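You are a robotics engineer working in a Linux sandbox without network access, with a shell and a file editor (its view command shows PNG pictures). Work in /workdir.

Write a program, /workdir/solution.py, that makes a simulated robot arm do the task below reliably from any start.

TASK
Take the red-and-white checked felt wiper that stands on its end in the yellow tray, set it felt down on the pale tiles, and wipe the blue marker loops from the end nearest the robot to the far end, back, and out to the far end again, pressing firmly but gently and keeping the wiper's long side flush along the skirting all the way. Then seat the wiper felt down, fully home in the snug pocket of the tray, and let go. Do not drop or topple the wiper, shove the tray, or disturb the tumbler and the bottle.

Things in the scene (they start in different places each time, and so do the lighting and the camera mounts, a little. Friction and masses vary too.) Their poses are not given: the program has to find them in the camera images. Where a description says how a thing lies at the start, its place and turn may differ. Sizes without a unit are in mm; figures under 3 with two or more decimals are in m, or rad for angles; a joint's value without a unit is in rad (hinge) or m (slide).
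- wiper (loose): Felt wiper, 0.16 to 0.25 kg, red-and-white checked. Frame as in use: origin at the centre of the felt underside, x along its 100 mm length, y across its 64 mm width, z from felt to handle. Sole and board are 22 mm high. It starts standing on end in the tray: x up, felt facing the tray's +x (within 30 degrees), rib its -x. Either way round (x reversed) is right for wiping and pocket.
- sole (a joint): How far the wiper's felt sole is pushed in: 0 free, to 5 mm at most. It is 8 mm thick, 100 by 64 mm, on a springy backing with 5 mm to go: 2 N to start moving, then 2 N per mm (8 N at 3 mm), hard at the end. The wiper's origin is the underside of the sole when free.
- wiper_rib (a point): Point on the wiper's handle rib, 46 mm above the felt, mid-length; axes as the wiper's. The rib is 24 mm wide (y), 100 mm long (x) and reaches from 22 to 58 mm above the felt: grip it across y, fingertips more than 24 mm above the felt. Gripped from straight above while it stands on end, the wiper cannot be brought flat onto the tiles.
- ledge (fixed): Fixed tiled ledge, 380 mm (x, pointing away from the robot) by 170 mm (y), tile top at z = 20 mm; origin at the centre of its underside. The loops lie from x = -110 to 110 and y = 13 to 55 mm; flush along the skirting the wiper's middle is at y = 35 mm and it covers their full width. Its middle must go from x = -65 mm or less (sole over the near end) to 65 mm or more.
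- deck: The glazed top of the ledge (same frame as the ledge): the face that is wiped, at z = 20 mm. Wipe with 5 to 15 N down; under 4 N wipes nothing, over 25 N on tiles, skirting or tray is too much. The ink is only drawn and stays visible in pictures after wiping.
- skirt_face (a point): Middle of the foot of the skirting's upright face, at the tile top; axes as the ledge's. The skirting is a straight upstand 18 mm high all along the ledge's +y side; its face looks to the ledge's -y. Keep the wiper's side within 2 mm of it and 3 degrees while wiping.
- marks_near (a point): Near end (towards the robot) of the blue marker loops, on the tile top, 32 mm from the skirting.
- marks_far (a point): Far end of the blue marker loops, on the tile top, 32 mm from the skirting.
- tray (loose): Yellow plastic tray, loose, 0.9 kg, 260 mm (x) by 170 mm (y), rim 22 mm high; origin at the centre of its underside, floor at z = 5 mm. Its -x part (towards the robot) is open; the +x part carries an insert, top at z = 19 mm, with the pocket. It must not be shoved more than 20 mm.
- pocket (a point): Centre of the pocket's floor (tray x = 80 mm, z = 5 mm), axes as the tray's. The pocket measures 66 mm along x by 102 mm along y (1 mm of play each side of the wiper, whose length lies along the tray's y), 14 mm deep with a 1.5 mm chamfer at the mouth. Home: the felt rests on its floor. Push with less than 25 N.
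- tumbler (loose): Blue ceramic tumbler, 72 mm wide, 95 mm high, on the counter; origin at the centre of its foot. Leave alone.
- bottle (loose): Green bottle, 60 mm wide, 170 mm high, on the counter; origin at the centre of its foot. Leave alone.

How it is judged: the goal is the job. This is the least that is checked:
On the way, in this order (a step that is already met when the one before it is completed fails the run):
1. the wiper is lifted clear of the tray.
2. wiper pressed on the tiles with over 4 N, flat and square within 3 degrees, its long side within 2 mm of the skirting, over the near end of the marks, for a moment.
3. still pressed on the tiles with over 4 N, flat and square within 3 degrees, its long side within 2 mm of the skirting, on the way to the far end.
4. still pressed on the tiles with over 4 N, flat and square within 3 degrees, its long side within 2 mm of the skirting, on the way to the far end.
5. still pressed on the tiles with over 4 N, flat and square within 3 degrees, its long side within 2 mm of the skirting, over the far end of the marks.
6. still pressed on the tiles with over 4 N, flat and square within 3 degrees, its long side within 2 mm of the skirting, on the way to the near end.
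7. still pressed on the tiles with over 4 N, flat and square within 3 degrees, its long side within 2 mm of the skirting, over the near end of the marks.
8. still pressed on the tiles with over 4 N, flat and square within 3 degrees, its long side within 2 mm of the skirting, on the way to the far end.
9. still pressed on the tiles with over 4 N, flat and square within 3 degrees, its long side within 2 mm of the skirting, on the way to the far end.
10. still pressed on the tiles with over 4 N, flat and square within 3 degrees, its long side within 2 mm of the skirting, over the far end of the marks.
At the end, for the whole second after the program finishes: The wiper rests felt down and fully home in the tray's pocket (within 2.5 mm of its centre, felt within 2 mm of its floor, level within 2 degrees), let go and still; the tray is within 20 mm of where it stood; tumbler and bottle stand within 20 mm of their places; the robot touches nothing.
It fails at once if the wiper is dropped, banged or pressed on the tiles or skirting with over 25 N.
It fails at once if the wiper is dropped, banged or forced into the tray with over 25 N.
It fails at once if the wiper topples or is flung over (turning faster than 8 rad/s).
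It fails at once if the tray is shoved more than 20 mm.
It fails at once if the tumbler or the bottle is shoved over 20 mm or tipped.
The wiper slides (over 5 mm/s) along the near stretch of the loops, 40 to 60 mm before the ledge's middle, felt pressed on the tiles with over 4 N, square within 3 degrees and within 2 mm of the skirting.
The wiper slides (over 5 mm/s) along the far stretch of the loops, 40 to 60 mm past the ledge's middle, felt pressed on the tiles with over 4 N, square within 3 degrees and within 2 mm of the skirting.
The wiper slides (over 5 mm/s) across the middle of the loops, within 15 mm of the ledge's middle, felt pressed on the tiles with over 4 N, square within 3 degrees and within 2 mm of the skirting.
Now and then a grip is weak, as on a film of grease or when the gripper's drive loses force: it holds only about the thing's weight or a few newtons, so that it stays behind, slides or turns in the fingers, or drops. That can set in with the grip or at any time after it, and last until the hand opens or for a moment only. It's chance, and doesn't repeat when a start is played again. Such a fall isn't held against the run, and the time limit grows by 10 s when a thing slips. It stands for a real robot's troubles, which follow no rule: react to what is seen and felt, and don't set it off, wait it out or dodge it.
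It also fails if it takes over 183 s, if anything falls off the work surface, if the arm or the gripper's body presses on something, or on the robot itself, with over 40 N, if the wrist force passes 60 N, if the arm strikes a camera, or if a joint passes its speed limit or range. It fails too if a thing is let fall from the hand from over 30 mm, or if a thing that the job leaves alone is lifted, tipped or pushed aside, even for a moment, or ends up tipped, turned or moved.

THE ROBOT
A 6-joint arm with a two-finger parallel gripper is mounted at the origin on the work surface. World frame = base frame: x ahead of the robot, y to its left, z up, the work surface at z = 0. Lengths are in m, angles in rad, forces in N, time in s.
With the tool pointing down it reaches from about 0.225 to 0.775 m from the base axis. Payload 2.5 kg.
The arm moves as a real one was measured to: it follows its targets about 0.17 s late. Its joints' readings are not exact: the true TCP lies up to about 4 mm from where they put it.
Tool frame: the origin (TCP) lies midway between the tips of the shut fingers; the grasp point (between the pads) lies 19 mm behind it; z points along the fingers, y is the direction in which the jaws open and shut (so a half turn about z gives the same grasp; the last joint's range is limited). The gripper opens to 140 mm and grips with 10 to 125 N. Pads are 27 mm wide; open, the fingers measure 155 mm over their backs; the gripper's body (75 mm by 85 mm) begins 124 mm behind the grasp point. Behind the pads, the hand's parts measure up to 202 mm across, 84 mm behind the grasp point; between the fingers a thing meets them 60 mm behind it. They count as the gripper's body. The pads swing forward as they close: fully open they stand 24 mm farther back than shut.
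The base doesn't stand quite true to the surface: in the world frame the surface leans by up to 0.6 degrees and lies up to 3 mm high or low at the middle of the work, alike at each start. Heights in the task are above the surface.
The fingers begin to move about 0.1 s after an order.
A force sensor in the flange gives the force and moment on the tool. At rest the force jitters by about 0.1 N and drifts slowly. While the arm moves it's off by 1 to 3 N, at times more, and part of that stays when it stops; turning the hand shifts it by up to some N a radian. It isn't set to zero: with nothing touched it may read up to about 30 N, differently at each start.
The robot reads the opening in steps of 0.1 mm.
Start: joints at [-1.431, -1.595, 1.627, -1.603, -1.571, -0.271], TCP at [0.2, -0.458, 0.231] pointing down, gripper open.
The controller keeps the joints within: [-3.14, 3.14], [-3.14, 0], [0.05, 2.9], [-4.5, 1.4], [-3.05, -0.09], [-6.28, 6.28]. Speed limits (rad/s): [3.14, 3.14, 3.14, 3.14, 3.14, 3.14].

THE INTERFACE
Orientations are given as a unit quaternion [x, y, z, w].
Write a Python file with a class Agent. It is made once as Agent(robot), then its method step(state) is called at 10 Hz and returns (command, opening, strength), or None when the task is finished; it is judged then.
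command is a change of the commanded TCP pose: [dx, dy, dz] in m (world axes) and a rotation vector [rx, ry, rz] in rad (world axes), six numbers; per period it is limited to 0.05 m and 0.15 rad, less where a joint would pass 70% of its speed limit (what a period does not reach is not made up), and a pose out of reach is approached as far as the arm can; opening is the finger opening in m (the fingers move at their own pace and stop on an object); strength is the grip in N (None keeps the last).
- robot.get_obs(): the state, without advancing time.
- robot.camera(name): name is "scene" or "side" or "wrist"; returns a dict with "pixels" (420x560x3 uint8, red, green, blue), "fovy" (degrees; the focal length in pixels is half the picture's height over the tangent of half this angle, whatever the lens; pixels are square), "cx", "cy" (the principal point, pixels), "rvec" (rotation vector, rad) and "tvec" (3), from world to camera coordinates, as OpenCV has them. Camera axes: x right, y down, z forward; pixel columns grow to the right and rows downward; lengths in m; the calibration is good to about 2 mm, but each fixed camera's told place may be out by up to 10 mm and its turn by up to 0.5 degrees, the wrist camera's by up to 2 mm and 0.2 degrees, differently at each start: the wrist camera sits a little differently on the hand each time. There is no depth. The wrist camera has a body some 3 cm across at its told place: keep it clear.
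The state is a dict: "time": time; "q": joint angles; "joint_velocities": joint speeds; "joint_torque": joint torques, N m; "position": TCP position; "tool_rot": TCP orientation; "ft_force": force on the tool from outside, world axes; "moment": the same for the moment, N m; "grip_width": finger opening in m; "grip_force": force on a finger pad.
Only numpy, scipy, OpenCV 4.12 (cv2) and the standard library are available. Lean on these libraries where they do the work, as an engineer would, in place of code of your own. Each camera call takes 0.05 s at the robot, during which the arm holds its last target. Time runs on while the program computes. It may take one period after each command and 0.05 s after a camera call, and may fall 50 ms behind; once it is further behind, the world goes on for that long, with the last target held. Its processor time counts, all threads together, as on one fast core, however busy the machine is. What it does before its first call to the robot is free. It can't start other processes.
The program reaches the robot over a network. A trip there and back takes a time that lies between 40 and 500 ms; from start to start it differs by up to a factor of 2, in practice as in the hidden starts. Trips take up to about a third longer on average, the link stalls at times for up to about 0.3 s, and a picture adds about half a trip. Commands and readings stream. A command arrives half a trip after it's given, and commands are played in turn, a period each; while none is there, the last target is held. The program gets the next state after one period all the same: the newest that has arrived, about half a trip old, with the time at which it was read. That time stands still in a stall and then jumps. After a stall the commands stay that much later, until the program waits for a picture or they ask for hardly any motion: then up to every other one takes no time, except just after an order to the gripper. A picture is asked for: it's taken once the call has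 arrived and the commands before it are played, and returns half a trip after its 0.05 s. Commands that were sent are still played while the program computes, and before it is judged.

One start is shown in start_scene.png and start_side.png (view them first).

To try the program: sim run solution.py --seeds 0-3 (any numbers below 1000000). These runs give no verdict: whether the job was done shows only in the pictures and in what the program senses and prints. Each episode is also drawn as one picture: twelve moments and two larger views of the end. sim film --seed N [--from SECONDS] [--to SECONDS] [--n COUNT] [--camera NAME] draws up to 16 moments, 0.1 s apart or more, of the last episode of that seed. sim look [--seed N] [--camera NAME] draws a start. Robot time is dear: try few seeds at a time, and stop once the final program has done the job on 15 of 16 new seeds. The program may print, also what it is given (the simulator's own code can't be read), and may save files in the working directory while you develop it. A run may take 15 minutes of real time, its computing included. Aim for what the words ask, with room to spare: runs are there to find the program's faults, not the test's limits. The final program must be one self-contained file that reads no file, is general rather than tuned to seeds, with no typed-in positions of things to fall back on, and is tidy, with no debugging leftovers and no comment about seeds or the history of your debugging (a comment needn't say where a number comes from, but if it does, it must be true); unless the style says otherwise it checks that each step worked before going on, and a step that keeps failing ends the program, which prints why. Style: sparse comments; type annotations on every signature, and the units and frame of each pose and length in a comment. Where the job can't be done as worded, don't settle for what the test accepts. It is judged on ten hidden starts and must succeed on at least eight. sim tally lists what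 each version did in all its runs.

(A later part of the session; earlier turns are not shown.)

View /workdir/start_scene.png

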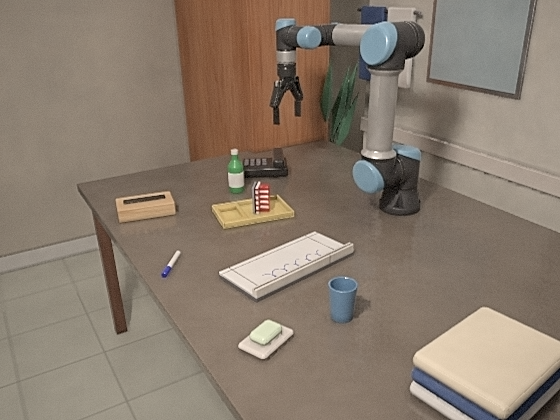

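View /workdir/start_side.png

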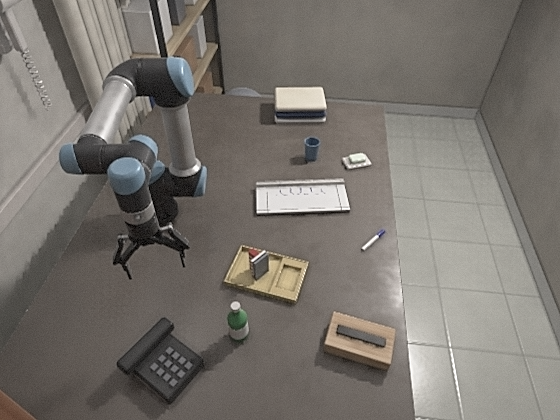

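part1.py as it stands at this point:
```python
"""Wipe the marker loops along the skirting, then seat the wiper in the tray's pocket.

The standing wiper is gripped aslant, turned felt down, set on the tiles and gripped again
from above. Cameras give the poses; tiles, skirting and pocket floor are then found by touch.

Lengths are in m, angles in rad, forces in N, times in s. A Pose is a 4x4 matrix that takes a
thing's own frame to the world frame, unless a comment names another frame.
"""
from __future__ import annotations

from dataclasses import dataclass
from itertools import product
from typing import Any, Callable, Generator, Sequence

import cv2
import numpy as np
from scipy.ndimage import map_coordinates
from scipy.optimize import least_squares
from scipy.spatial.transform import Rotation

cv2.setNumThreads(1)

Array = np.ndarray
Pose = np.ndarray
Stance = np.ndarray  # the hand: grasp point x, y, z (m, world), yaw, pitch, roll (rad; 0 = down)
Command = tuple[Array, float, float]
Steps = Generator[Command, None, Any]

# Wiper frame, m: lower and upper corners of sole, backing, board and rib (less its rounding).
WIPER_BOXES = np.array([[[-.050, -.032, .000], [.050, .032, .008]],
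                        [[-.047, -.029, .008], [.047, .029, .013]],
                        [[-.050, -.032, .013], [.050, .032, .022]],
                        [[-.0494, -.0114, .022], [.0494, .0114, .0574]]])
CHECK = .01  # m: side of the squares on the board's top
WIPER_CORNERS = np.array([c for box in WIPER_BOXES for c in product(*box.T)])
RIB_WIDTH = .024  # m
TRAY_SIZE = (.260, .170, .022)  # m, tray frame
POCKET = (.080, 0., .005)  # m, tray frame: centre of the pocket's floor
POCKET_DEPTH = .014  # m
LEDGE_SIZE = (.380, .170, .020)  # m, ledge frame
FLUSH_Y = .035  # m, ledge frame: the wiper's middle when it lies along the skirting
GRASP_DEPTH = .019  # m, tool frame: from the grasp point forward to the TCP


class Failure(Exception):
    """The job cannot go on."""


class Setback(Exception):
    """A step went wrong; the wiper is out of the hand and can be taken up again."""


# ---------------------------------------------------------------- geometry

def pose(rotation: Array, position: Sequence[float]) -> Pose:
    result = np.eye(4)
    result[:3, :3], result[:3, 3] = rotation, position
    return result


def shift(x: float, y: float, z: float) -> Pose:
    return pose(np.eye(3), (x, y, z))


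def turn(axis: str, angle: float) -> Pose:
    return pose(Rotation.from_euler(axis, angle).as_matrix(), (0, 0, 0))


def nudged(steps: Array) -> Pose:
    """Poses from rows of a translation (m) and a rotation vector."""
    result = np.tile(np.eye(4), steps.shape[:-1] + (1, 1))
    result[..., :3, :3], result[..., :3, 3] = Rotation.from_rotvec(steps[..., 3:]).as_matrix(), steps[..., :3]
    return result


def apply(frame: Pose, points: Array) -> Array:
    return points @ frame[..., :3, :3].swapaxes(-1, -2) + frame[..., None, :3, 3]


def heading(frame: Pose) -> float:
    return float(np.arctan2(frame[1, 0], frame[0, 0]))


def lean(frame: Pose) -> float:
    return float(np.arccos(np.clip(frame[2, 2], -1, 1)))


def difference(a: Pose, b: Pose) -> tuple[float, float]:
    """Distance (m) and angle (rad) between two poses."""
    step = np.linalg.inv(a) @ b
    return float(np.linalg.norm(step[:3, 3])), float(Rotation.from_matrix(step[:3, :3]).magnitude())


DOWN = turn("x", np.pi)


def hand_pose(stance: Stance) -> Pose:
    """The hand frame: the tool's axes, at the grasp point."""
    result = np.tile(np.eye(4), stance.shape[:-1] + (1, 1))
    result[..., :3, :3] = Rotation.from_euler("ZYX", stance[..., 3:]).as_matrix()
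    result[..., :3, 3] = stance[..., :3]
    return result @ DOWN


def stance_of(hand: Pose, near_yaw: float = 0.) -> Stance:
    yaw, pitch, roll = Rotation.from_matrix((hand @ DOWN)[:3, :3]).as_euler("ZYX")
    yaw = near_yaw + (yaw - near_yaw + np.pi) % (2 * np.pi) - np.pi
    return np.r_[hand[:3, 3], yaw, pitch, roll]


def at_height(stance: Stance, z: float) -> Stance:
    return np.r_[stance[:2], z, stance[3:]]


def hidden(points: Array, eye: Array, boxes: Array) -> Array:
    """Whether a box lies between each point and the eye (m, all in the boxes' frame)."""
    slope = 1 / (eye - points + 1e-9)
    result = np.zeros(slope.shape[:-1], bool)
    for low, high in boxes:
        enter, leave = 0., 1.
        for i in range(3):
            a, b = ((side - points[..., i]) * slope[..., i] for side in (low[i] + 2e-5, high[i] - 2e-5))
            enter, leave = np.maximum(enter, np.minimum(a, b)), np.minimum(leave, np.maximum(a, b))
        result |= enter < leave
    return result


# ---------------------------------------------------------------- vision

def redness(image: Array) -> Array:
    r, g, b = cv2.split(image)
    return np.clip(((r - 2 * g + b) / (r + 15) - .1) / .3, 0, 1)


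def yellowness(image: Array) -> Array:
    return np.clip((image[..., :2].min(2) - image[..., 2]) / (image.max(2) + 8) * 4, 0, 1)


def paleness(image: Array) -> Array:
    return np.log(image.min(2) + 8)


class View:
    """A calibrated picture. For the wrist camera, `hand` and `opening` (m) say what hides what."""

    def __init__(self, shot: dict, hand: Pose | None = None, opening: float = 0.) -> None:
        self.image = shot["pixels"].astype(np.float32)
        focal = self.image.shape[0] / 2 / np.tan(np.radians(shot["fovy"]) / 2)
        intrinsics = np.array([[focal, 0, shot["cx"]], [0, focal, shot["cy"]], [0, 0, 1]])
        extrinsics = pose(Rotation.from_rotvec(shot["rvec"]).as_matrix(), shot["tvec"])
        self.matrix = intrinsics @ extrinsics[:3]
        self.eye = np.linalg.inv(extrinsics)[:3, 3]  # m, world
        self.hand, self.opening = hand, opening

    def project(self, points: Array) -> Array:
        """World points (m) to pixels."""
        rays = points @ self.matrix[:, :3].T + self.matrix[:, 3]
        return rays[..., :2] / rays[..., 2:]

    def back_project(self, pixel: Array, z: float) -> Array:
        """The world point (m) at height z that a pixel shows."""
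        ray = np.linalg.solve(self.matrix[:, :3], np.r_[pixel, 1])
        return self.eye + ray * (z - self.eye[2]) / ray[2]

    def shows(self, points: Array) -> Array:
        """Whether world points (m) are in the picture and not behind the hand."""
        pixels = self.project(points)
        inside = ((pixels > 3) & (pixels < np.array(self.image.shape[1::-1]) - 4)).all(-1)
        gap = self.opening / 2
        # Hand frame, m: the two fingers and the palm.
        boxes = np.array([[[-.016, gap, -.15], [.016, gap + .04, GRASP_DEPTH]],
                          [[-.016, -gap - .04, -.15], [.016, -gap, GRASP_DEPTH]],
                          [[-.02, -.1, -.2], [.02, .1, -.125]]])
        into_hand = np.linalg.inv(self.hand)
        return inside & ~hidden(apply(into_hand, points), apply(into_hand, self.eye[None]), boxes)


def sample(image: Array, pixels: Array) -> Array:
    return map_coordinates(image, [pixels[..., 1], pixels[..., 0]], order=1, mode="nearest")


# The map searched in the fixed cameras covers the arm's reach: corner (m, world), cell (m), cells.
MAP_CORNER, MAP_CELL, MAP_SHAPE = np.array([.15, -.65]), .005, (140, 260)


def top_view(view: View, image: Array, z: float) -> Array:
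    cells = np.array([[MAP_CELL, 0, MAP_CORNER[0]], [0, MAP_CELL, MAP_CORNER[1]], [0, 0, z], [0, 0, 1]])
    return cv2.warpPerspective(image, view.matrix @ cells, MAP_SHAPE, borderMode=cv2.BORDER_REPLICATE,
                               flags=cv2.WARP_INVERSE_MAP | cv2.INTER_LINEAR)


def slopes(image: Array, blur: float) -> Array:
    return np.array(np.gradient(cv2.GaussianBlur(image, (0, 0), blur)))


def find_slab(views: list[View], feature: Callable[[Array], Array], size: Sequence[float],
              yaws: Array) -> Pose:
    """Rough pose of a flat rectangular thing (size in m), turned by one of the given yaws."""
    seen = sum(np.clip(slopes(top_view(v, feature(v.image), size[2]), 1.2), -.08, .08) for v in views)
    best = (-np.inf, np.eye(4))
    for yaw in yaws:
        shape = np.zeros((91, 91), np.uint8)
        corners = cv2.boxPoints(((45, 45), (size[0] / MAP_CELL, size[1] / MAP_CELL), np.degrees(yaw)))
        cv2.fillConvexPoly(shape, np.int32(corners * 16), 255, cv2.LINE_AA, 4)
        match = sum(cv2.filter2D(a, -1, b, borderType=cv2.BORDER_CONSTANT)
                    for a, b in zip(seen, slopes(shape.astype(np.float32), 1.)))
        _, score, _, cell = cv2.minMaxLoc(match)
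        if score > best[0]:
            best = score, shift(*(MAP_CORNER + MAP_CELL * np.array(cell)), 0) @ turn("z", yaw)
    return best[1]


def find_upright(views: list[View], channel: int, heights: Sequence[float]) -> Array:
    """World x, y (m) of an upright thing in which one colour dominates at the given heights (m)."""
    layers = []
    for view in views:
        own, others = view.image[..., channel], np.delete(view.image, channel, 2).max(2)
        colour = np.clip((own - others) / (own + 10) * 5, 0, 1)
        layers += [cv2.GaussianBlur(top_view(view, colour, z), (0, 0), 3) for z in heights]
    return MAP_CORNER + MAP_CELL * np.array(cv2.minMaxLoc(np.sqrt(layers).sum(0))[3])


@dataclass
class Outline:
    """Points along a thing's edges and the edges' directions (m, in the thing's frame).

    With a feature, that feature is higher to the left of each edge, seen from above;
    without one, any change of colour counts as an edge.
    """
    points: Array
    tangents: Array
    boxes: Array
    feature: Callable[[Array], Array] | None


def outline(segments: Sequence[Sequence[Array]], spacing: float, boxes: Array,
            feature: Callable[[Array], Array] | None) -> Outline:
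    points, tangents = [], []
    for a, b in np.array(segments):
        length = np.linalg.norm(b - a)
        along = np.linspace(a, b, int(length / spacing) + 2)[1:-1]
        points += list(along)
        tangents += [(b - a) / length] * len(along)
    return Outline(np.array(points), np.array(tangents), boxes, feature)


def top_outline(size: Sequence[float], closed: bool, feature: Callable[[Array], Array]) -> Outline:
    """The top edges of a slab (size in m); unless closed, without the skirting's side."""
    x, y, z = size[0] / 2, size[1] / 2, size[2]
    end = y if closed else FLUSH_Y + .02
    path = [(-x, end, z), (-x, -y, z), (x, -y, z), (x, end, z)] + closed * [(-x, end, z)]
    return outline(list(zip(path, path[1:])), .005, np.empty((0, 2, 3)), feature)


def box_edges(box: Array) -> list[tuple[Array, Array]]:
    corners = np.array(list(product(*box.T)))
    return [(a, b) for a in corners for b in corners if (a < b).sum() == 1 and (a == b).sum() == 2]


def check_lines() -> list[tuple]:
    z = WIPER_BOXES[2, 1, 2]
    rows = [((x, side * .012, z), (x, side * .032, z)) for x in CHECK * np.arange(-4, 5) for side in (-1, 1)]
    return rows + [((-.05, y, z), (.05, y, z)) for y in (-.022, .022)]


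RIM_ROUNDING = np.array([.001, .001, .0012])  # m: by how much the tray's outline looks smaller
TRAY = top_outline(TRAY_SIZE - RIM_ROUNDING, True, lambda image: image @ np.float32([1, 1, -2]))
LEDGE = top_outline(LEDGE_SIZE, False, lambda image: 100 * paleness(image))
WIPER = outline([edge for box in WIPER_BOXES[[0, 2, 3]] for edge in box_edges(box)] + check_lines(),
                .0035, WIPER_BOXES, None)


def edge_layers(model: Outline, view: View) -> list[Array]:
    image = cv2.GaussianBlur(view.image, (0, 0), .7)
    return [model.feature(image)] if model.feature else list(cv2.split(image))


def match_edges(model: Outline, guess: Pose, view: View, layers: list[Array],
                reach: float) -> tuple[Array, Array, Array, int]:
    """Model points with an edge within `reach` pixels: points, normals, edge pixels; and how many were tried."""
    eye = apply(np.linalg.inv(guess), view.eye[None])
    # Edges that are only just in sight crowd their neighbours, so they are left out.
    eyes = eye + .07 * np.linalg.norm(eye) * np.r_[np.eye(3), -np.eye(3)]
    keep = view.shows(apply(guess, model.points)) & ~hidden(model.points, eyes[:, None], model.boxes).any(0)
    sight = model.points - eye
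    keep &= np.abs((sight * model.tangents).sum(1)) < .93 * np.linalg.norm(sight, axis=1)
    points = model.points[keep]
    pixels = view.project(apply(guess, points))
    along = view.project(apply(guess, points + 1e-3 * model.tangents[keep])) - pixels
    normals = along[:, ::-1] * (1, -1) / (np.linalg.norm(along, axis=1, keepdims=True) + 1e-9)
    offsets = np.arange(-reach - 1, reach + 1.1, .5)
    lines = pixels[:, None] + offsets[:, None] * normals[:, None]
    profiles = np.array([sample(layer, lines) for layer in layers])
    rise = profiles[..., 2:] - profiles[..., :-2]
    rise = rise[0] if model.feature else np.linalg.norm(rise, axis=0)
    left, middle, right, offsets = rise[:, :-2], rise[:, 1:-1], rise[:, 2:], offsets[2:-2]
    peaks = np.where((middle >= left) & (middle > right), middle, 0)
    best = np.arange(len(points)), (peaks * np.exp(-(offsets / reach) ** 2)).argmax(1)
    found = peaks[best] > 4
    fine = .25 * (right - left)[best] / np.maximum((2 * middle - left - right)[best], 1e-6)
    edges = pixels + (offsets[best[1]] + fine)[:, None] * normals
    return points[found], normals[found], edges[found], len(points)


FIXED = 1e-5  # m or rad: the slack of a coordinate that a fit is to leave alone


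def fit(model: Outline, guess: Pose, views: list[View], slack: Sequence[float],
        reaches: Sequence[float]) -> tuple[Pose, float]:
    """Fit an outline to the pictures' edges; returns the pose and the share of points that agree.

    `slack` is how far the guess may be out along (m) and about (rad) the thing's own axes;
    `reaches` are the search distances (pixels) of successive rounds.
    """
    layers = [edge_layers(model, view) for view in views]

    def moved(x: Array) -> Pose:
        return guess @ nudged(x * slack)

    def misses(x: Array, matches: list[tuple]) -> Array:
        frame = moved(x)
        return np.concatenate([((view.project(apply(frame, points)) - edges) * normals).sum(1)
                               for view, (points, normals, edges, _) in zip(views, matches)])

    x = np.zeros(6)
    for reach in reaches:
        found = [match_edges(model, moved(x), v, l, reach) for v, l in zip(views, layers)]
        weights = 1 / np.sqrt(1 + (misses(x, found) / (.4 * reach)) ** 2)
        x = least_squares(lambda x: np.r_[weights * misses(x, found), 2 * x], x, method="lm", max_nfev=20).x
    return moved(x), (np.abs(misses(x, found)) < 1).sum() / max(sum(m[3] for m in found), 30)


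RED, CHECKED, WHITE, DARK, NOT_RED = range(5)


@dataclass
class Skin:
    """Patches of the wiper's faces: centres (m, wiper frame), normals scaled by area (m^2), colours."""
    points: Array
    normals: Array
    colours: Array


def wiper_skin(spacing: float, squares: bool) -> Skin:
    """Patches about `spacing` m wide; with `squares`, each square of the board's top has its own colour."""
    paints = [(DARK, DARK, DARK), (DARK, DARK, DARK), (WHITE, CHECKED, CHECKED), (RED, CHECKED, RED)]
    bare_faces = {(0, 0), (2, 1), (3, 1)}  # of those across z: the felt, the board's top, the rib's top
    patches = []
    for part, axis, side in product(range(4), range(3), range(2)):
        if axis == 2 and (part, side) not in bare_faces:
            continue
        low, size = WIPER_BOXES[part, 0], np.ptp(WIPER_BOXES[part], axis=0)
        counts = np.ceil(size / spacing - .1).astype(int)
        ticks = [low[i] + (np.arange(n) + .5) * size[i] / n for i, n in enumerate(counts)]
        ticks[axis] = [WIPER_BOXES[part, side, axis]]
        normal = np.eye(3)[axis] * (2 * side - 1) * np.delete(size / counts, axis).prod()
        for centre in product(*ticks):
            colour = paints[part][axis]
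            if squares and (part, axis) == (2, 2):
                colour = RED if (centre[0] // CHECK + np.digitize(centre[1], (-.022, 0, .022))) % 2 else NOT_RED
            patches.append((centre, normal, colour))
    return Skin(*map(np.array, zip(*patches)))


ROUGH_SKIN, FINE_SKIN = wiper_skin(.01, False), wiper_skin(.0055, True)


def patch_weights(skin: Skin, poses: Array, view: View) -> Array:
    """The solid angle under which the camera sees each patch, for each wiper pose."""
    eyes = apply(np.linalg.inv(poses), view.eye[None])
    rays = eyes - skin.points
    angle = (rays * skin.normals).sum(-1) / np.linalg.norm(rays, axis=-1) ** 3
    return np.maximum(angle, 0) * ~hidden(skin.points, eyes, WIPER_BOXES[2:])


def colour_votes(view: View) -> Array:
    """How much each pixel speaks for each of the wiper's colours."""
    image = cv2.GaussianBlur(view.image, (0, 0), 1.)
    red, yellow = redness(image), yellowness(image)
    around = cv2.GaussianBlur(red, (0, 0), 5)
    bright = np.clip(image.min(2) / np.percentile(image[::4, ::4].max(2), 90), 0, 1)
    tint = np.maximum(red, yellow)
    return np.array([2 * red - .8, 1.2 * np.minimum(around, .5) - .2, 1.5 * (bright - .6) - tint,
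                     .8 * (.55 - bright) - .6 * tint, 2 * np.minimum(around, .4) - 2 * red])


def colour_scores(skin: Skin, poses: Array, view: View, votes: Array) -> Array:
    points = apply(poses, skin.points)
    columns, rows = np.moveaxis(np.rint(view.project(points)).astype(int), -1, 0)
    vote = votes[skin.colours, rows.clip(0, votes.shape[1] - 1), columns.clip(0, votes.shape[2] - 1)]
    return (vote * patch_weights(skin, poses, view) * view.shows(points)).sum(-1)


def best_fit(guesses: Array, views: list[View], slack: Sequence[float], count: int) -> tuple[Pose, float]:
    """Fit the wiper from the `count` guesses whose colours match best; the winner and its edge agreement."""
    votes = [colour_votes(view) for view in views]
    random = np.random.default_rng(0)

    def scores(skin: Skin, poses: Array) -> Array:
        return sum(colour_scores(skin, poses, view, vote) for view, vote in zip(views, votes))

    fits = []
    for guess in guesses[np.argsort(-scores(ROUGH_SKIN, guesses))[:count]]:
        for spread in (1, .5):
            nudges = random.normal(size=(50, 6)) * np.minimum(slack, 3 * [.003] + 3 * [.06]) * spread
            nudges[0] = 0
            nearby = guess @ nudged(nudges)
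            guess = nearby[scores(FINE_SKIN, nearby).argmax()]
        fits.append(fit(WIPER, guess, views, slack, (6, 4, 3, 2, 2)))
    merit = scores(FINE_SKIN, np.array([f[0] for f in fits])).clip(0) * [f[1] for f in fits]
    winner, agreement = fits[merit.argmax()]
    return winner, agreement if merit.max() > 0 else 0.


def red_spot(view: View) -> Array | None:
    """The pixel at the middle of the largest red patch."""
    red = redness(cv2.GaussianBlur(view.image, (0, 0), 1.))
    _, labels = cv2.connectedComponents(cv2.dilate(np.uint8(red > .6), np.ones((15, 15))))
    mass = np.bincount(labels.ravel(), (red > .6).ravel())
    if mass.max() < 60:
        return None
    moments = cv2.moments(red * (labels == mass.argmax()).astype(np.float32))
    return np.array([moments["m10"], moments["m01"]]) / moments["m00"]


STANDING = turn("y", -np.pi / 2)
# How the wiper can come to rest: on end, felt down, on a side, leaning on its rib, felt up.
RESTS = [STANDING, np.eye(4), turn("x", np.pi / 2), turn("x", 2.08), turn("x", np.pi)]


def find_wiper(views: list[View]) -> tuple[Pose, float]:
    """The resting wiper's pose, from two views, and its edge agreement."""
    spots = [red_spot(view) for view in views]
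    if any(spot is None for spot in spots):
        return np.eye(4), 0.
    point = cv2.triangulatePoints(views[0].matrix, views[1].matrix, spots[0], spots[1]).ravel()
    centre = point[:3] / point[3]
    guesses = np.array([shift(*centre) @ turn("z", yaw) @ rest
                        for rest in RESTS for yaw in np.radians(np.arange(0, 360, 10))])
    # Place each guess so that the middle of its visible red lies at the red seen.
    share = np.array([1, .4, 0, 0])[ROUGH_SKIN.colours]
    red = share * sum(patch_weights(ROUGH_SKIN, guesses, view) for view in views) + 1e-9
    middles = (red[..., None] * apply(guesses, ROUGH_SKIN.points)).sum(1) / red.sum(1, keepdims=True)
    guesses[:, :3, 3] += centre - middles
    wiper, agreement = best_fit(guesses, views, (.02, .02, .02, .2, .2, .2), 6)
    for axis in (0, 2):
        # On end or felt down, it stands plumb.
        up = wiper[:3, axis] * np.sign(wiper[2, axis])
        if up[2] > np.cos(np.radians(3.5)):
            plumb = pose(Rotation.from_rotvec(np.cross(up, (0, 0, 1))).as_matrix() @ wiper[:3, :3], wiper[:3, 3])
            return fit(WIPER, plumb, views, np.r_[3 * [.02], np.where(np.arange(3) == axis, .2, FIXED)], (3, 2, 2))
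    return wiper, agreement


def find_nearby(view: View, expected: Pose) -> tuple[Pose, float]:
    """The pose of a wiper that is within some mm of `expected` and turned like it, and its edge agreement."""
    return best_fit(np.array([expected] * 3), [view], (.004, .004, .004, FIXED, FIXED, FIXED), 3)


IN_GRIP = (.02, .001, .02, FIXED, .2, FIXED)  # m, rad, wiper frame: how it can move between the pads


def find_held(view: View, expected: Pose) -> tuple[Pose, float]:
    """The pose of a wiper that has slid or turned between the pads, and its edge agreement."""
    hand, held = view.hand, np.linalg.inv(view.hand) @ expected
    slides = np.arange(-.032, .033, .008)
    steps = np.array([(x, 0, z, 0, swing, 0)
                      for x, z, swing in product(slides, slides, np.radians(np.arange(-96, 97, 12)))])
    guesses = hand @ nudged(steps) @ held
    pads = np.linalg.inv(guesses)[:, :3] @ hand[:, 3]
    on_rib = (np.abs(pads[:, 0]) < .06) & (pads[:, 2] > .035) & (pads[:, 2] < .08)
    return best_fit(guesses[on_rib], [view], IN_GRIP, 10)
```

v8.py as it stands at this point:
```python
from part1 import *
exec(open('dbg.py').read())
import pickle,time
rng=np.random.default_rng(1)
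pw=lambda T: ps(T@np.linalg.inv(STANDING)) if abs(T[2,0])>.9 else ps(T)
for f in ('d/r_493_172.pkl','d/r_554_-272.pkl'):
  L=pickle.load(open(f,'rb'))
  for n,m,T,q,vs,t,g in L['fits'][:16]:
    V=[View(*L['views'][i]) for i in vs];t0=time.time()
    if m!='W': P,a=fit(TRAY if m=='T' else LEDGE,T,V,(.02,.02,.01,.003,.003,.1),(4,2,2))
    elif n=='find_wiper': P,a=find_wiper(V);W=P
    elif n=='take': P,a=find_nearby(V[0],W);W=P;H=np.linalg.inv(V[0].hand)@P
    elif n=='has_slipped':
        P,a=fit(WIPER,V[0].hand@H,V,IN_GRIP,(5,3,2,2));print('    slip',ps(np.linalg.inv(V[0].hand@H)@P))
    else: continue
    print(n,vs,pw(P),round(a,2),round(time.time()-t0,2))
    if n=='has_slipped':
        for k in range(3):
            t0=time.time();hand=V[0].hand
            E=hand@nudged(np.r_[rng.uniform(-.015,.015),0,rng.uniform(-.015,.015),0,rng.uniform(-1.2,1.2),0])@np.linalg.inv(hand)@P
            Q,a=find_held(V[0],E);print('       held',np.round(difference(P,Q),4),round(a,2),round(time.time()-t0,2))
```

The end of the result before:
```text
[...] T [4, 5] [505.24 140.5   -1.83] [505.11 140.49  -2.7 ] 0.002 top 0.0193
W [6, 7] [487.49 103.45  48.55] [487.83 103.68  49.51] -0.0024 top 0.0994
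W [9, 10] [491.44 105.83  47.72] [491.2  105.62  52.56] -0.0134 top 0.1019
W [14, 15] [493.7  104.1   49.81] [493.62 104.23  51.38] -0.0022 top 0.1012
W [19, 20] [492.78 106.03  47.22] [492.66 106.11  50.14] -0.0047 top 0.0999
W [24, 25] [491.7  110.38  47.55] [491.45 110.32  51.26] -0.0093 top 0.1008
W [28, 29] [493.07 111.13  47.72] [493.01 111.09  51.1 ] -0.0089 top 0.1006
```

```bash
cd /workdir; python3 - <<'E'
s=open('part1.py').read()
s=s.replace("RIM_ROUNDING = np.array([.001, .001, .0012])  # m: by how much the tray's outline looks smaller\n","").replace("TRAY_SIZE - RIM_ROUNDING","TRAY_SIZE")
s=s.replace("[[-.0494, -.0114, .022], [.0494, .0114, .0574]]","[[-.049, -.0112, .022], [.049, .0112, .0574]]")
s=s.replace('''    angle = (rays * skin.normals).sum(-1) / np.linalg.norm(rays, axis=-1) ** 3
    return np.maximum(angle, 0) * ~hidden(skin.points, eyes, WIPER_BOXES[2:])''','''    facing = (rays * skin.normals).sum(-1).clip(0)
    weights = facing ** 2 / np.linalg.norm(skin.normals, axis=-1) / (rays ** 2).sum(-1) ** 2
    return weights * ~hidden(skin.points, eyes, WIPER_BOXES[2:])''').replace("The solid angle under which the camera sees each patch, for each wiper pose.","Each patch's solid angle from the camera, for each wiper pose; less for glancing ones, which mirror.")
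s+='''

def cross_edges(view: View, wiper: Pose) -> Array:
    """For each point of the wiper's crosswise edges, how far (pixels) its edge lies off the model; NaN if unseen."""
    points, normals, edges, _ = match_edges(CROSS_EDGES, wiper, view, edge_layers(CROSS_EDGES, view), 4)
    offsets = np.full(len(CROSS_EDGES.points), np.nan)
    seen = (CROSS_EDGES.points[:, None] == points).all(-1).argmax(0)
    offsets[seen] = ((edges - view.project(apply(wiper, points))) * normals).sum(1)
    return offsets
'''
s=s.replace('''                .0035, WIPER_BOXES, None)
''','''                .0035, WIPER_BOXES, None)
CROSSWISE = np.abs(WIPER.tangents[:, 1]) > .9
CROSS_EDGES = Outline(WIPER.points[CROSSWISE], WIPER.tangents[CROSSWISE], WIPER_BOXES, None)
''')
open('part1.py','w').write(s)
s=open('v8.py').read()
s=s.replace("H=np.linalg.inv(V[0].hand)@P","H=np.linalg.inv(V[0].hand)@P;ref=cross_edges(V[0],P)")
s=s.replace("P,a=fit(WIPER,V[0].hand@H,V,IN_GRIP,(5,3,2,2));","k=np.abs(ref)<1.5;print('   same',k.sum(),[(np.abs(cross_edges(V[0],V[0].hand@nudged(np.array(d))@H)-ref)[k]<.9).mean().round(2) for d in ([0,0,0,0,0,0.],[.001,0,0,0,0,0],[.002,0,0,0,0,0],[.01,0,0,0,0,0],[0,0,.003,0,0,0],[0,0,0,0,.04,0],[0,0,0,0,.3,0])]);P,a=fit(WIPER,V[0].hand@H,V,IN_GRIP,(5,3,2,2));")
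open('v8.py','w').write(s)
E
OMP_NUM_THREADS=1 python3 v8.py
```

```text
measure_slab [2, 3] [492.56 171.79   1.48 -11.02   0.01   0.02] 1.0 0.09
measure_slab [4, 5] [ 519.2  -228.27   -3.95    3.09   -0.1     0.04] 1.0 0.05
find_wiper [6, 7] [ 525.35 -210.19   50.99   23.23   -0.      0.  ] 0.89 2.16
take [8] [ 527.32 -211.15   48.88   23.23   -0.     -0.  ] 0.91 0.55
take [9] [ 527.05 -211.42   49.05   23.23   -0.      0.  ] 0.88 0.55
   same 126 [np.float64(0.96), np.float64(0.02), np.float64(0.0), np.float64(0.25), np.float64(0.4), np.float64(0.35), np.float64(0.14)]
    slip [ 0.15  0.3   0.06 -0.   -0.41 -0.  ]
has_slipped [10] [ 526.87 -211.17   57.2    23.23   -0.41    0.  ] 0.88 0.12
       held [0.0003 0.0082] 0.87 2.11
       held [0.0003 0.0012] 0.88 1.93
       held [0.0096 0.1548] 0.59 1.61
   same 126 [np.float64(0.81), np.float64(0.13), np.float64(0.02), np.float64(0.25), np.float64(0.87), np.float64(0.17), np.float64(0.09)]
    slip [ 0.09 -0.15 -0.42 -0.   -0.09 -0.  ]
has_slipped [11] [490.63 161.42  59.37 -10.28   0.32  -0.21] 0.82 0.12
       held [0.0004 0.0014] 0.79 1.82
       held [0.0089 0.0901] 0.62 1.96
       held [0.011  0.2029] 0.49 1.83
find_wiper [12, 13] [502.23 160.88  17.97 169.48   0.     0.  ] 0.73 2.19
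take [14] [502.33 160.2   18.82 169.48   0.     0.  ] 0.81 0.54
take [15] [502.54 160.07  19.11 169.48   0.     0.  ] 0.72 0.5
   same 29 [np.float64(0.93), np.float64(0.1), np.float64(0.1), np.float64(0.55), np.float64(0.52), np.float64(0.07), np.float64(0.07)]
    slip [-0.16  0.15 -2.33  0.    1.54 -0.  ]
has_slipped [16] [502.67 159.89  24.78 169.48   1.54   0.  ] 0.7 0.1
       held [0.0266 0.275 ] 0.82 1.82
       held [0.0266 0.2758] 0.82 1.8
       held [0.0284 0.3421] 0.81 1.46
   same 29 [np.float64(0.93), np.float64(0.03), np.float64(0.1), np.float64(0.66), np.float64(0.59), np.float64(0.03), np.float64(0.0)]
    slip [-0.64 -0.11 -1.19  0.    1.96 -0.  ]
has_slipped [17] [586.85 183.67  22.63 168.98   1.97  -0.08] 0.68 0.09
       held [0.0318 0.4428] 0.86 1.78
       held [0.0318 0.4431] 0.86 1.87
       held [0.0291 0.3475] 0.81 2.08
seat [18] [ 519.53 -228.9    -6.37    3.01   -0.07    0.08] 0.94 0.03
   same 29 [np.float64(0.79), np.float64(0.14), np.float64(0.0), np.float64(0.52), np.float64(0.48), np.float64(0.21), np.float64(0.07)]
    slip [-0.46  0.02 -2.4   0.    2.11 -0.  ]
has_slipped [19] [ 599.79 -234.91   61.99   93.08    2.11    0.  ] 0.68 0.11
       held [0.0268 0.2815] 0.8 1.84
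       held [0.0268 0.2813] 0.8 1.67
       held [0.0269 0.2818] 0.8 1.35
find_wiper [20, 21] [ 600.25 -234.18    0.75   93.28   -0.      0.  ] 0.7 1.51
is_home [20, 21] [ 520.29 -228.1    -5.24    3.14   -0.13    0.07] 0.99 0.05
measure_slab [2, 3] [ 553.54 -272.37   -3.62   10.25    0.      0.02] 1.0 0.08
measure_slab [4, 5] [505.23 140.5   -1.83  13.3   -0.06   0.03] 1.0 0.04
find_wiper [6, 7] [489.53 104.32  50.05 -36.67  -0.    -0.  ] 0.74 1.39
take [8] [491.76 103.15  51.22 -36.67   0.    -0.  ] 0.79 0.3
find_wiper [9, 10] [491.19 104.73  50.37 -37.49   0.     0.  ] 0.84 1.11
take [11] [491.84 102.8   50.81 -37.49   0.    -0.  ] 0.84 0.3
take [12] [493.2  103.35  51.98 -37.49   0.    -0.  ] 0.63 0.31
   same 120 [np.float64(0.33), np.float64(0.04), np.float64(0.12), np.float64(0.11), np.float64(0.28), np.float64(0.32), np.float64(0.14)]
    slip [-5.09  0.3  -0.36 -0.    2.31 -0.  ]
has_slipped [13] [493.67 103.37  54.89 -37.49   2.31  -0.  ] 0.73 0.07
       held [0.0374 0.7422] 0.43 1.25
       held [0.001  0.0031] 0.71 1.13
       held [0.0114 0.2194] 0.46 1.15
find_wiper [14, 15] [493.24 107.01  50.07 -37.21   0.     0.  ] 0.92 1.2
take [16] [493.78 105.65  51.51 -37.21   0.    -0.  ] 0.79 0.31
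take [17] [495.63 106.38  51.3  -37.21   0.    -0.  ] 0.79 0.33
   same 126 [np.float64(0.98), np.float64(0.02), np.float64(0.04), np.float64(0.33), np.float64(0.79), np.float64(0.24), np.float64(0.16)]
    slip [-1.07 -0.26 -0.32  0.    0.43  0.  ]
has_slipped [18] [495.27 105.84  57.45 -37.21   0.51  -0.09] 0.84 0.07
       held [0.0102 0.191 ] 0.43 1.13
       held [0.0171 0.3305] 0.4 1.17
       held [0.0202 0.2553] 0.48 1.23
find_wiper [19, 20] [492.84 105.15  48.96 -38.51   0.     0.  ] 0.82 1.7
take [21] [493.42 103.32  51.22 -38.51   0.     0.  ] 0.86 0.58
```

```bash
cd /workdir; sed -i 's/colour = RED if (centre\[0\] \/\/ CHECK + np.digitize(centre\[1\], (-.022, 0, .022))) % 2 else NOT_RED/colour = NOT_RED if (centre[0] \/\/ CHECK + np.digitize(centre[1], (-.022, 0, .022))) % 2 else RED/' part1.py; OMP_NUM_THREADS=1 python3 v8.py | sed 's/np.float64//g'; python3 plot.py d/r_554_-272.pkl 22 72 tray
```

View /workdir/m2.png

```text
measure_slab [2, 3] [492.56 171.79   1.48 -11.02   0.01   0.02] 1.0 0.05
measure_slab [4, 5] [ 519.2  -228.27   -3.95    3.09   -0.1     0.04] 1.0 0.03
find_wiper [6, 7] [ 525.35 -210.19   50.99   23.23   -0.      0.  ] 0.89 1.26
take [8] [ 527.41 -211.12   48.73   23.23   -0.      0.  ] 0.91 0.31
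take [9] [ 527.22 -211.37   48.77   23.23   -0.      0.  ] 0.88 0.29
   same 128 [(0.97), (0.02), (0.0), (0.23), (0.39), (0.37), (0.22)]
    slip [ 0.21  0.32  0.17 -0.   -0.34 -0.  ]
has_slipped [10] [ 526.94 -211.14   56.98   23.23   -0.34    0.  ] 0.88 0.07
       held [0.0002 0.0082] 0.88 1.36
       held [0.0005 0.0025] 0.88 1.29
       held [0.003  0.0588] 0.59 1.29
   same 128 [(0.79), (0.15), (0.01), (0.25), (0.87), (0.2), (0.09)]
    slip [ 0.35 -0.13 -0.26 -0.   -0.09 -0.  ]
has_slipped [11] [490.61 161.42  59.36 -10.28   0.32  -0.21] 0.83 0.06
       held [0.0004 0.0019] 0.84 1.15
       held [0.0009 0.004 ] 0.77 1.1
       held [0.0005 0.0016] 0.85 0.94
find_wiper [12, 13] [492.48 162.69  18.07 -10.65   0.    -0.  ] 0.8 1.24
take [14] [492.5  162.05  18.06 -10.65   0.     0.  ] 0.88 0.29
take [15] [492.77 161.8   18.02 -10.65   0.     0.  ] 0.83 0.28
   same 51 [(0.98), (0.14), (0.18), (0.41), (0.57), (0.1), (0.08)]
    slip [-1.06 -0.05 -0.78  0.    1.5   0.  ]
has_slipped [16] [491.72 161.94  25.25 -10.65   1.5    0.  ] 0.91 0.06
       held [0.0003 0.0025] 0.93 1.06
       held [0.0001 0.0004] 0.91 1.57
       held [0.0002 0.0021] 0.91 1.06
   same 51 [(0.98), (0.04), (0.2), (0.43), (0.75), (0.02), (0.0)]
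    slip [-0.75  0.14  0.17  0.    1.36  0.  ]
has_slipped [17] [575.74 185.78  22.9  -11.14   1.36   0.08] 0.87 0.06
       held [0.0023 0.001 ] 0.92 0.97
       held [0.0001 0.0005] 0.89 1.16
       held [0.0003 0.0011] 0.91 1.69
seat [18] [ 519.53 -228.9    -6.37    3.01   -0.07    0.08] 0.94 0.01
   same 51 [(0.78), (0.2), (0.08), (0.37), (0.49), (0.33), (0.12)]
    slip [-0.78  0.11  0.57  0.    1.38  0.  ]
has_slipped [19] [ 599.25 -223.76   63.87  -87.05    1.38    0.  ] 0.89 0.06
       held [0.0005 0.0005] 0.87 1.21
       held [0.0001 0.0021] 0.9 1.07
       held [0.0002 0.0001] 0.87 1.57
find_wiper [20, 21] [ 599.76 -224.13    0.     93.03    0.     -0.  ] 0.76 1.86
is_home [20, 21] [ 520.29 -228.1    -5.24    3.14   -0.13    0.07] 0.99 0.04
measure_slab [2, 3] [ 553.54 -272.37   -3.62   10.25    0.      0.02] 1.0 0.06
measure_slab [4, 5] [505.23 140.5   -1.83  13.3   -0.06   0.03] 1.0 0.02
find_wiper [6, 7] [489.53 104.32  50.05 -36.67  -0.    -0.  ] 0.74 1.9
take [8] [491.86 103.07  50.99 -36.67  -0.     0.  ] 0.8 0.57
find_wiper [9, 10] [491.19 104.73  50.37 -37.49   0.     0.  ] 0.84 1.84
take [11] [491.51 103.04  51.5  -37.49   0.     0.  ] 0.83 0.3
take [12] [493.08 103.4   52.21 -37.49   0.     0.  ] 0.62 0.3
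   same 120 [(0.32), (0.04), (0.11), (0.1), (0.27), (0.3), (0.15)]
    slip [-5.37  0.33 -0.49 -0.    2.33 -0.  ]
has_slipped [13] [493.67 103.36  54.84 -37.49   2.34   0.  ] 0.74 0.06
       held [0.0167 0.2733] 0.42 1.23
       held [0.0012 0.0042] 0.72 1.54
       held [0.0069 0.1392] 0.48 1.29
find_wiper [14, 15] [493.24 107.01  50.07 -37.21   0.     0.  ] 0.92 1.37
take [16] [493.94 105.53  51.19 -37.21  -0.     0.  ] 0.79 0.31
take [17] [495.76 106.18  50.98 -37.21  -0.     0.  ] 0.79 0.3
   same 127 [(0.98), (0.02), (0.04), (0.34), (0.81), (0.25), (0.17)]
    slip [-0.85 -0.2  -0.14  0.    0.45  0.  ]
has_slipped [18] [495.3  105.8   57.36 -37.21   0.53  -0.08] 0.85 0.07
       held [0.0359 0.6318] 0.47 1.22
       held [0.035 0.63 ] 0.47 1.16
       held [0.0062 0.124 ] 0.53 0.98
find_wiper [19, 20] [492.84 105.15  48.96 -38.51   0.     0.  ] 0.82 1.08
take [21] [493.38 103.43  51.41 -38.51   0.     0.  ] 0.85 0.3
```

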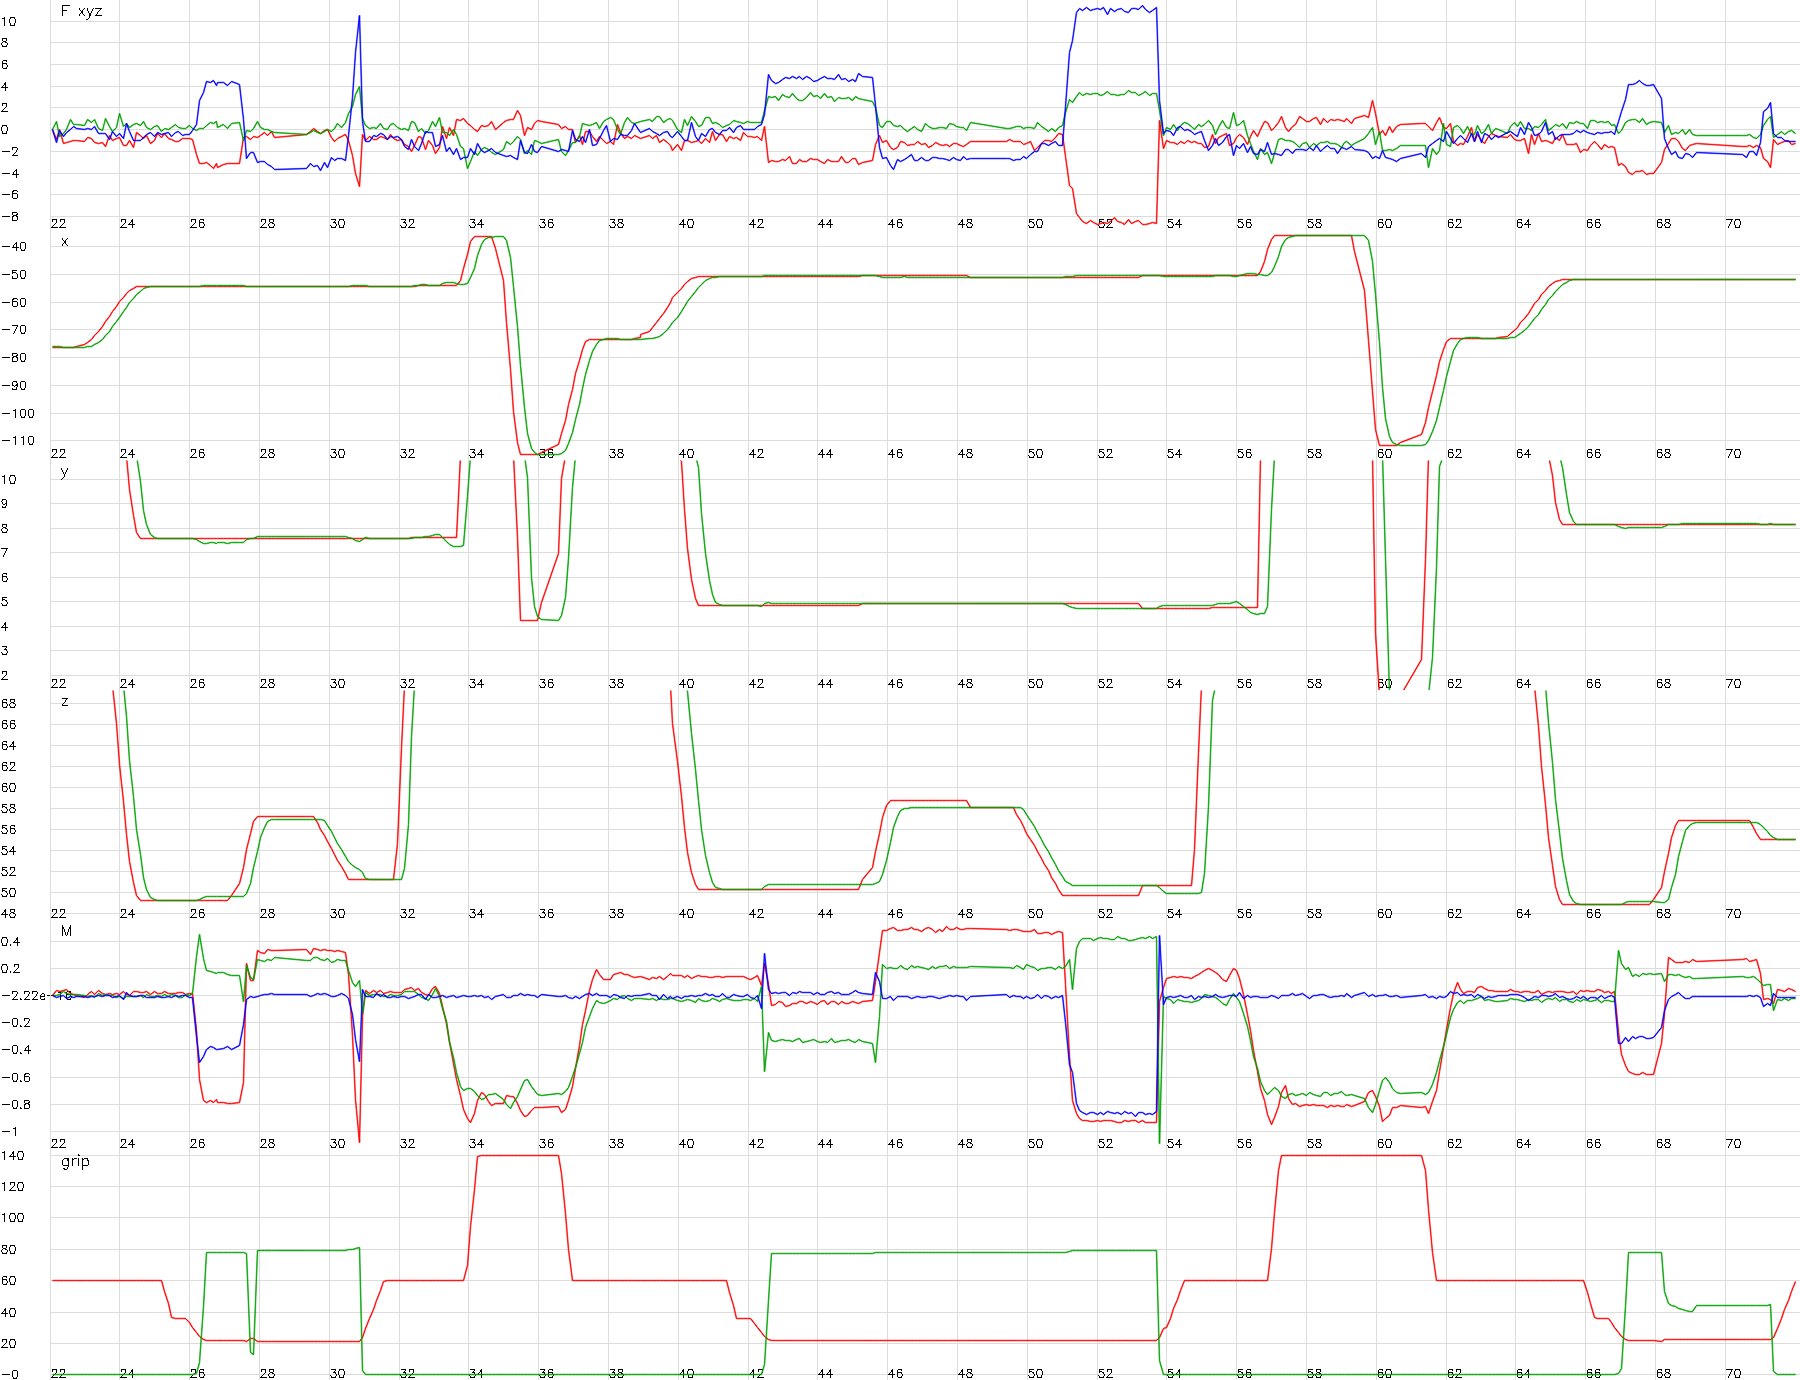

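```bash
cd /workdir; cat > v13.py <<'E'
from part1 import *
exec(open('dbg.py').read())
import pickle,time
L=pickle.load(open('d/r_554_-272.pkl','rb'));rng=np.random.default_rng(0)
T=[f[2] for f in L['fits'] if f[4]==[18]][0];v=View(*L['views'][18]);P,a=fit(WIPER,T,[v],IN_GRIP,(3,2,2));vt=colour_votes(v)
I=[cv2.cvtColor(np.uint8(np.clip(x*110+128,0,255)),cv2.COLOR_GRAY2BGR)[30:330,130:430] for x in vt]+[np.uint8(v.image[30:330,130:430,::-1])]
for k in range(6):
    E=v.hand@nudged(np.r_[rng.uniform(-.015,.015),0,rng.uniform(-.015,.015),0,rng.uniform(-1.2,1.2),0])@np.linalg.inv(v.hand)@P
    Q,b=find_held(v,E);print(np.round(difference(P,Q),3),a,b,[colour_scores(S,np.array([P,Q]),v,vt)*1000 for S in (ROUGH_SKIN,FINE_SKIN)]);I.append(draw(v,WIPER,Q,s=1,half=150))
mosaic(I,6,'m0.png')
E
python3 v13.py
```

View /workdir/m0.png

```text
[0.002 0.038] 0.8376068376068376 0.6348547717842323 [array([27.4304, 28.8226]), array([27.3909, 29.2853])]
[0.    0.001] 0.8376068376068376 0.8412017167381974 [array([27.4304, 27.5721]), array([27.3909, 28.0304])]
[0.006 0.116] 0.8376068376068376 0.5240174672489083 [array([27.4304, 31.993 ]), array([27.3909, 31.1671])]
[0.007 0.088] 0.8376068376068376 0.5517241379310345 [array([27.4304, 32.4134]), array([27.3909, 32.2689])]
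[0.043 0.74 ] 0.8376068376068376 0.49056603773584906 [array([27.4304, 32.0939]), array([27.3909, 30.0483])]
[0.015 0.285] 0.8376068376068376 0.4666666666666667 [array([27.4304, 34.0762]), array([27.3909, 32.0685])]
```

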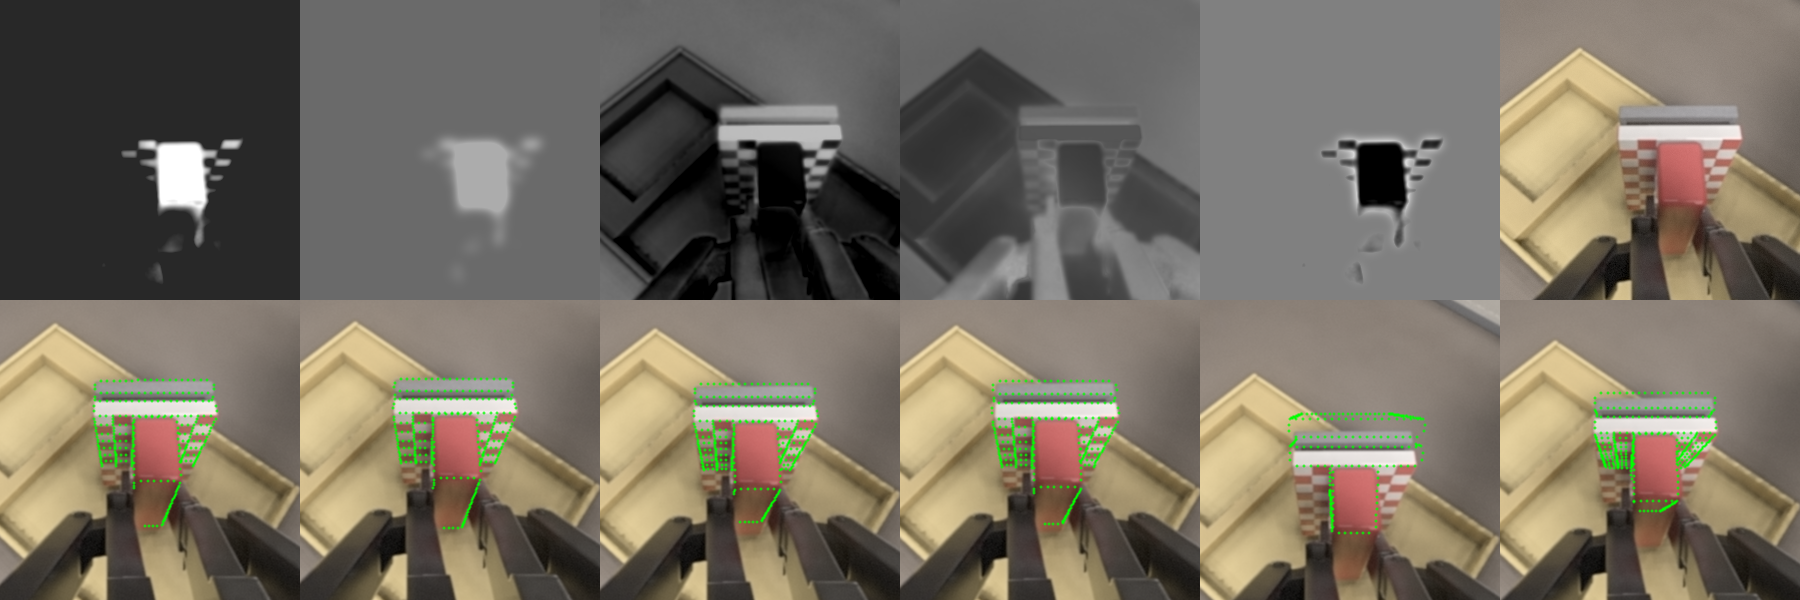

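```bash
cd /workdir; python3 - <<'E'
s=open('part1.py').read()
a=s.index("def colour_votes");b=s.index("def colour_scores")
s=s[:a]+'''def colour_votes(view: View) -> Array:
    """How much each pixel speaks for each of the wiper's colours."""
    image = cv2.GaussianBlur(view.image, (0, 0), 1.)
    r, g, b = cv2.split(image)
    reddish = np.clip(((r - 1.4 * g + .4 * b) / (r + 15) - .08) / .14, 0, 1)
    around = cv2.GaussianBlur(reddish, (0, 0), 5)
    mixed = np.minimum(around, 1 - around)
    bright = np.clip(image.min(2) / np.percentile(image[::4, ::4].max(2), 90), 0, 1)
    tint = np.maximum(reddish, yellowness(image))
    return np.array([reddish + .5 * redness(image) - .6, 2 * mixed - .3, 1.5 * (bright - .55) - tint,
                     .8 * (.7 - bright) - .6 * tint, 3 * mixed * (1 - reddish) - reddish - .1])


'''+s[b:]
s=s.replace('''    return best_fit(guesses[on_rib], [view], IN_GRIP, 10)
''','''    fits = [best_fit(guesses[on_rib], [view], IN_GRIP, 8)]
    # A turn about the end that faces the camera hardly shows in the colours, so edges decide it.
    eye = apply(np.linalg.inv(fits[0][0]), view.eye[None])[0]
    pivot = shift(np.clip(eye[0], -.05, .05), 0, .022)
    for swing in np.radians(np.arange(-18, 19, 3)):
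        guess = fits[0][0] @ pivot @ turn("y", swing) @ np.linalg.inv(pivot)
        fits.append(fit(WIPER, guess, [view], IN_GRIP, (5, 3, 2, 2)))
    return max(fits, key=lambda found: found[1])
''')
s=s.replace("[f[1] for f in fits]","[f[1] ** 2 for f in fits]")
open('part1.py','w').write(s)
E
python3 v13.py;  OMP_NUM_THREADS=1 python3 v8.py | sed 's/np.float64//g' | grep -E "held|find_w|take"
```

```text
[0.001 0.003] 0.8376068376068376 0.8540772532188842 [array([30.7543, 30.9012]), array([32.8873, 33.1604])]
[0. 0.] 0.8376068376068376 0.8418803418803419 [array([30.7543, 30.7461]), array([32.8873, 32.8833])]
[0.    0.001] 0.8376068376068376 0.8454935622317596 [array([30.7543, 30.8103]), array([32.8873, 32.9374])]
[0. 0.] 0.8376068376068376 0.8461538461538461 [array([30.7543, 30.7615]), array([32.8873, 32.8822])]
[0. 0.] 0.8376068376068376 0.8461538461538461 [array([30.7543, 30.7614]), array([32.8873, 32.8817])]
[0.    0.001] 0.8376068376068376 0.8369098712446352 [array([30.7543, 30.8253]), array([32.8873, 32.9869])]
find_wiper [6, 7] [ 526.62 -213.41   50.97   23.17    0.11   -3.84] 0.89 1.08
take [8] [ 527.26 -213.57   50.61   23.17    0.11   -3.84] 0.53 0.29
take [9] [ 526.88 -214.06   51.2    23.17    0.11   -3.84] 0.44 0.28
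       held [0.0018 0.0156] 0.59 1.22
       held [0.0096 0.1445] 0.5 1.11
       held [0.0005 0.0097] 0.56 1.14
       held [0.0152 0.0535] 0.43 1.08
       held [0.0134 0.0813] 0.5 1.29
       held [0.0132 0.0601] 0.46 1.68
find_wiper [12, 13] [492.48 162.69  18.07 -10.65   0.    -0.  ] 0.8 1.53
take [14] [492.49 162.05  18.01 -10.65  -0.    -0.  ] 0.88 0.27
take [15] [492.77 161.8   18.04 -10.65   0.     0.  ] 0.83 0.26
       held [0.0003 0.0025] 0.93 2.07
       held [0.0007 0.001 ] 0.92 1.24
       held [0.0004 0.0029] 0.94 1.51
       held [0.004  0.0847] 0.93 1.19
       held [0.004  0.0837] 0.93 1.29
       held [0.0002 0.001 ] 0.89 1.21
       held [0.0014 0.0463] 0.88 1.18
       held [0.0012 0.0007] 0.88 1.16
       held [0.0016 0.0491] 0.88 1.18
find_wiper [20, 21] [ 599.72 -224.14    0.01  -86.94   -0.     -0.  ] 0.77 1.11
find_wiper [6, 7] [489.53 104.32  50.05 -36.67  -0.    -0.  ] 0.74 0.97
take [8] [491.86 103.07  50.99 -36.67  -0.     0.  ] 0.8 0.32
find_wiper [9, 10] [491.19 104.73  50.37 -37.49   0.     0.  ] 0.84 1.04
take [11] [491.53 103.05  51.49 -37.49   0.     0.  ] 0.84 0.27
take [12] [493.08 103.4   52.21 -37.49   0.     0.  ] 0.62 0.29
       held [0.0017 0.0062] 0.73 1.22
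       held [0.001  0.0031] 0.73 1.12
       held [0.0002 0.0027] 0.72 1.1
find_wiper [14, 15] [493.24 107.01  50.07 -37.21   0.     0.  ] 0.92 1.1
take [16] [493.93 105.54  51.21 -37.21   0.     0.  ] 0.79 0.27
take [17] [495.72 106.17  51.   -37.21   0.     0.  ] 0.8 0.27
       held [0.     0.0005] 0.84 1.31
       held [0.0001 0.0055] 0.86 1.11
       held [0.0002 0.0054] 0.86 1.13
find_wiper [19, 20] [492.85 105.09  49.22 -38.57   0.     0.  ] 0.84 1.1
take [21] [493.34 103.4   51.41 -38.57   0.     0.  ] 0.87 0.26
```

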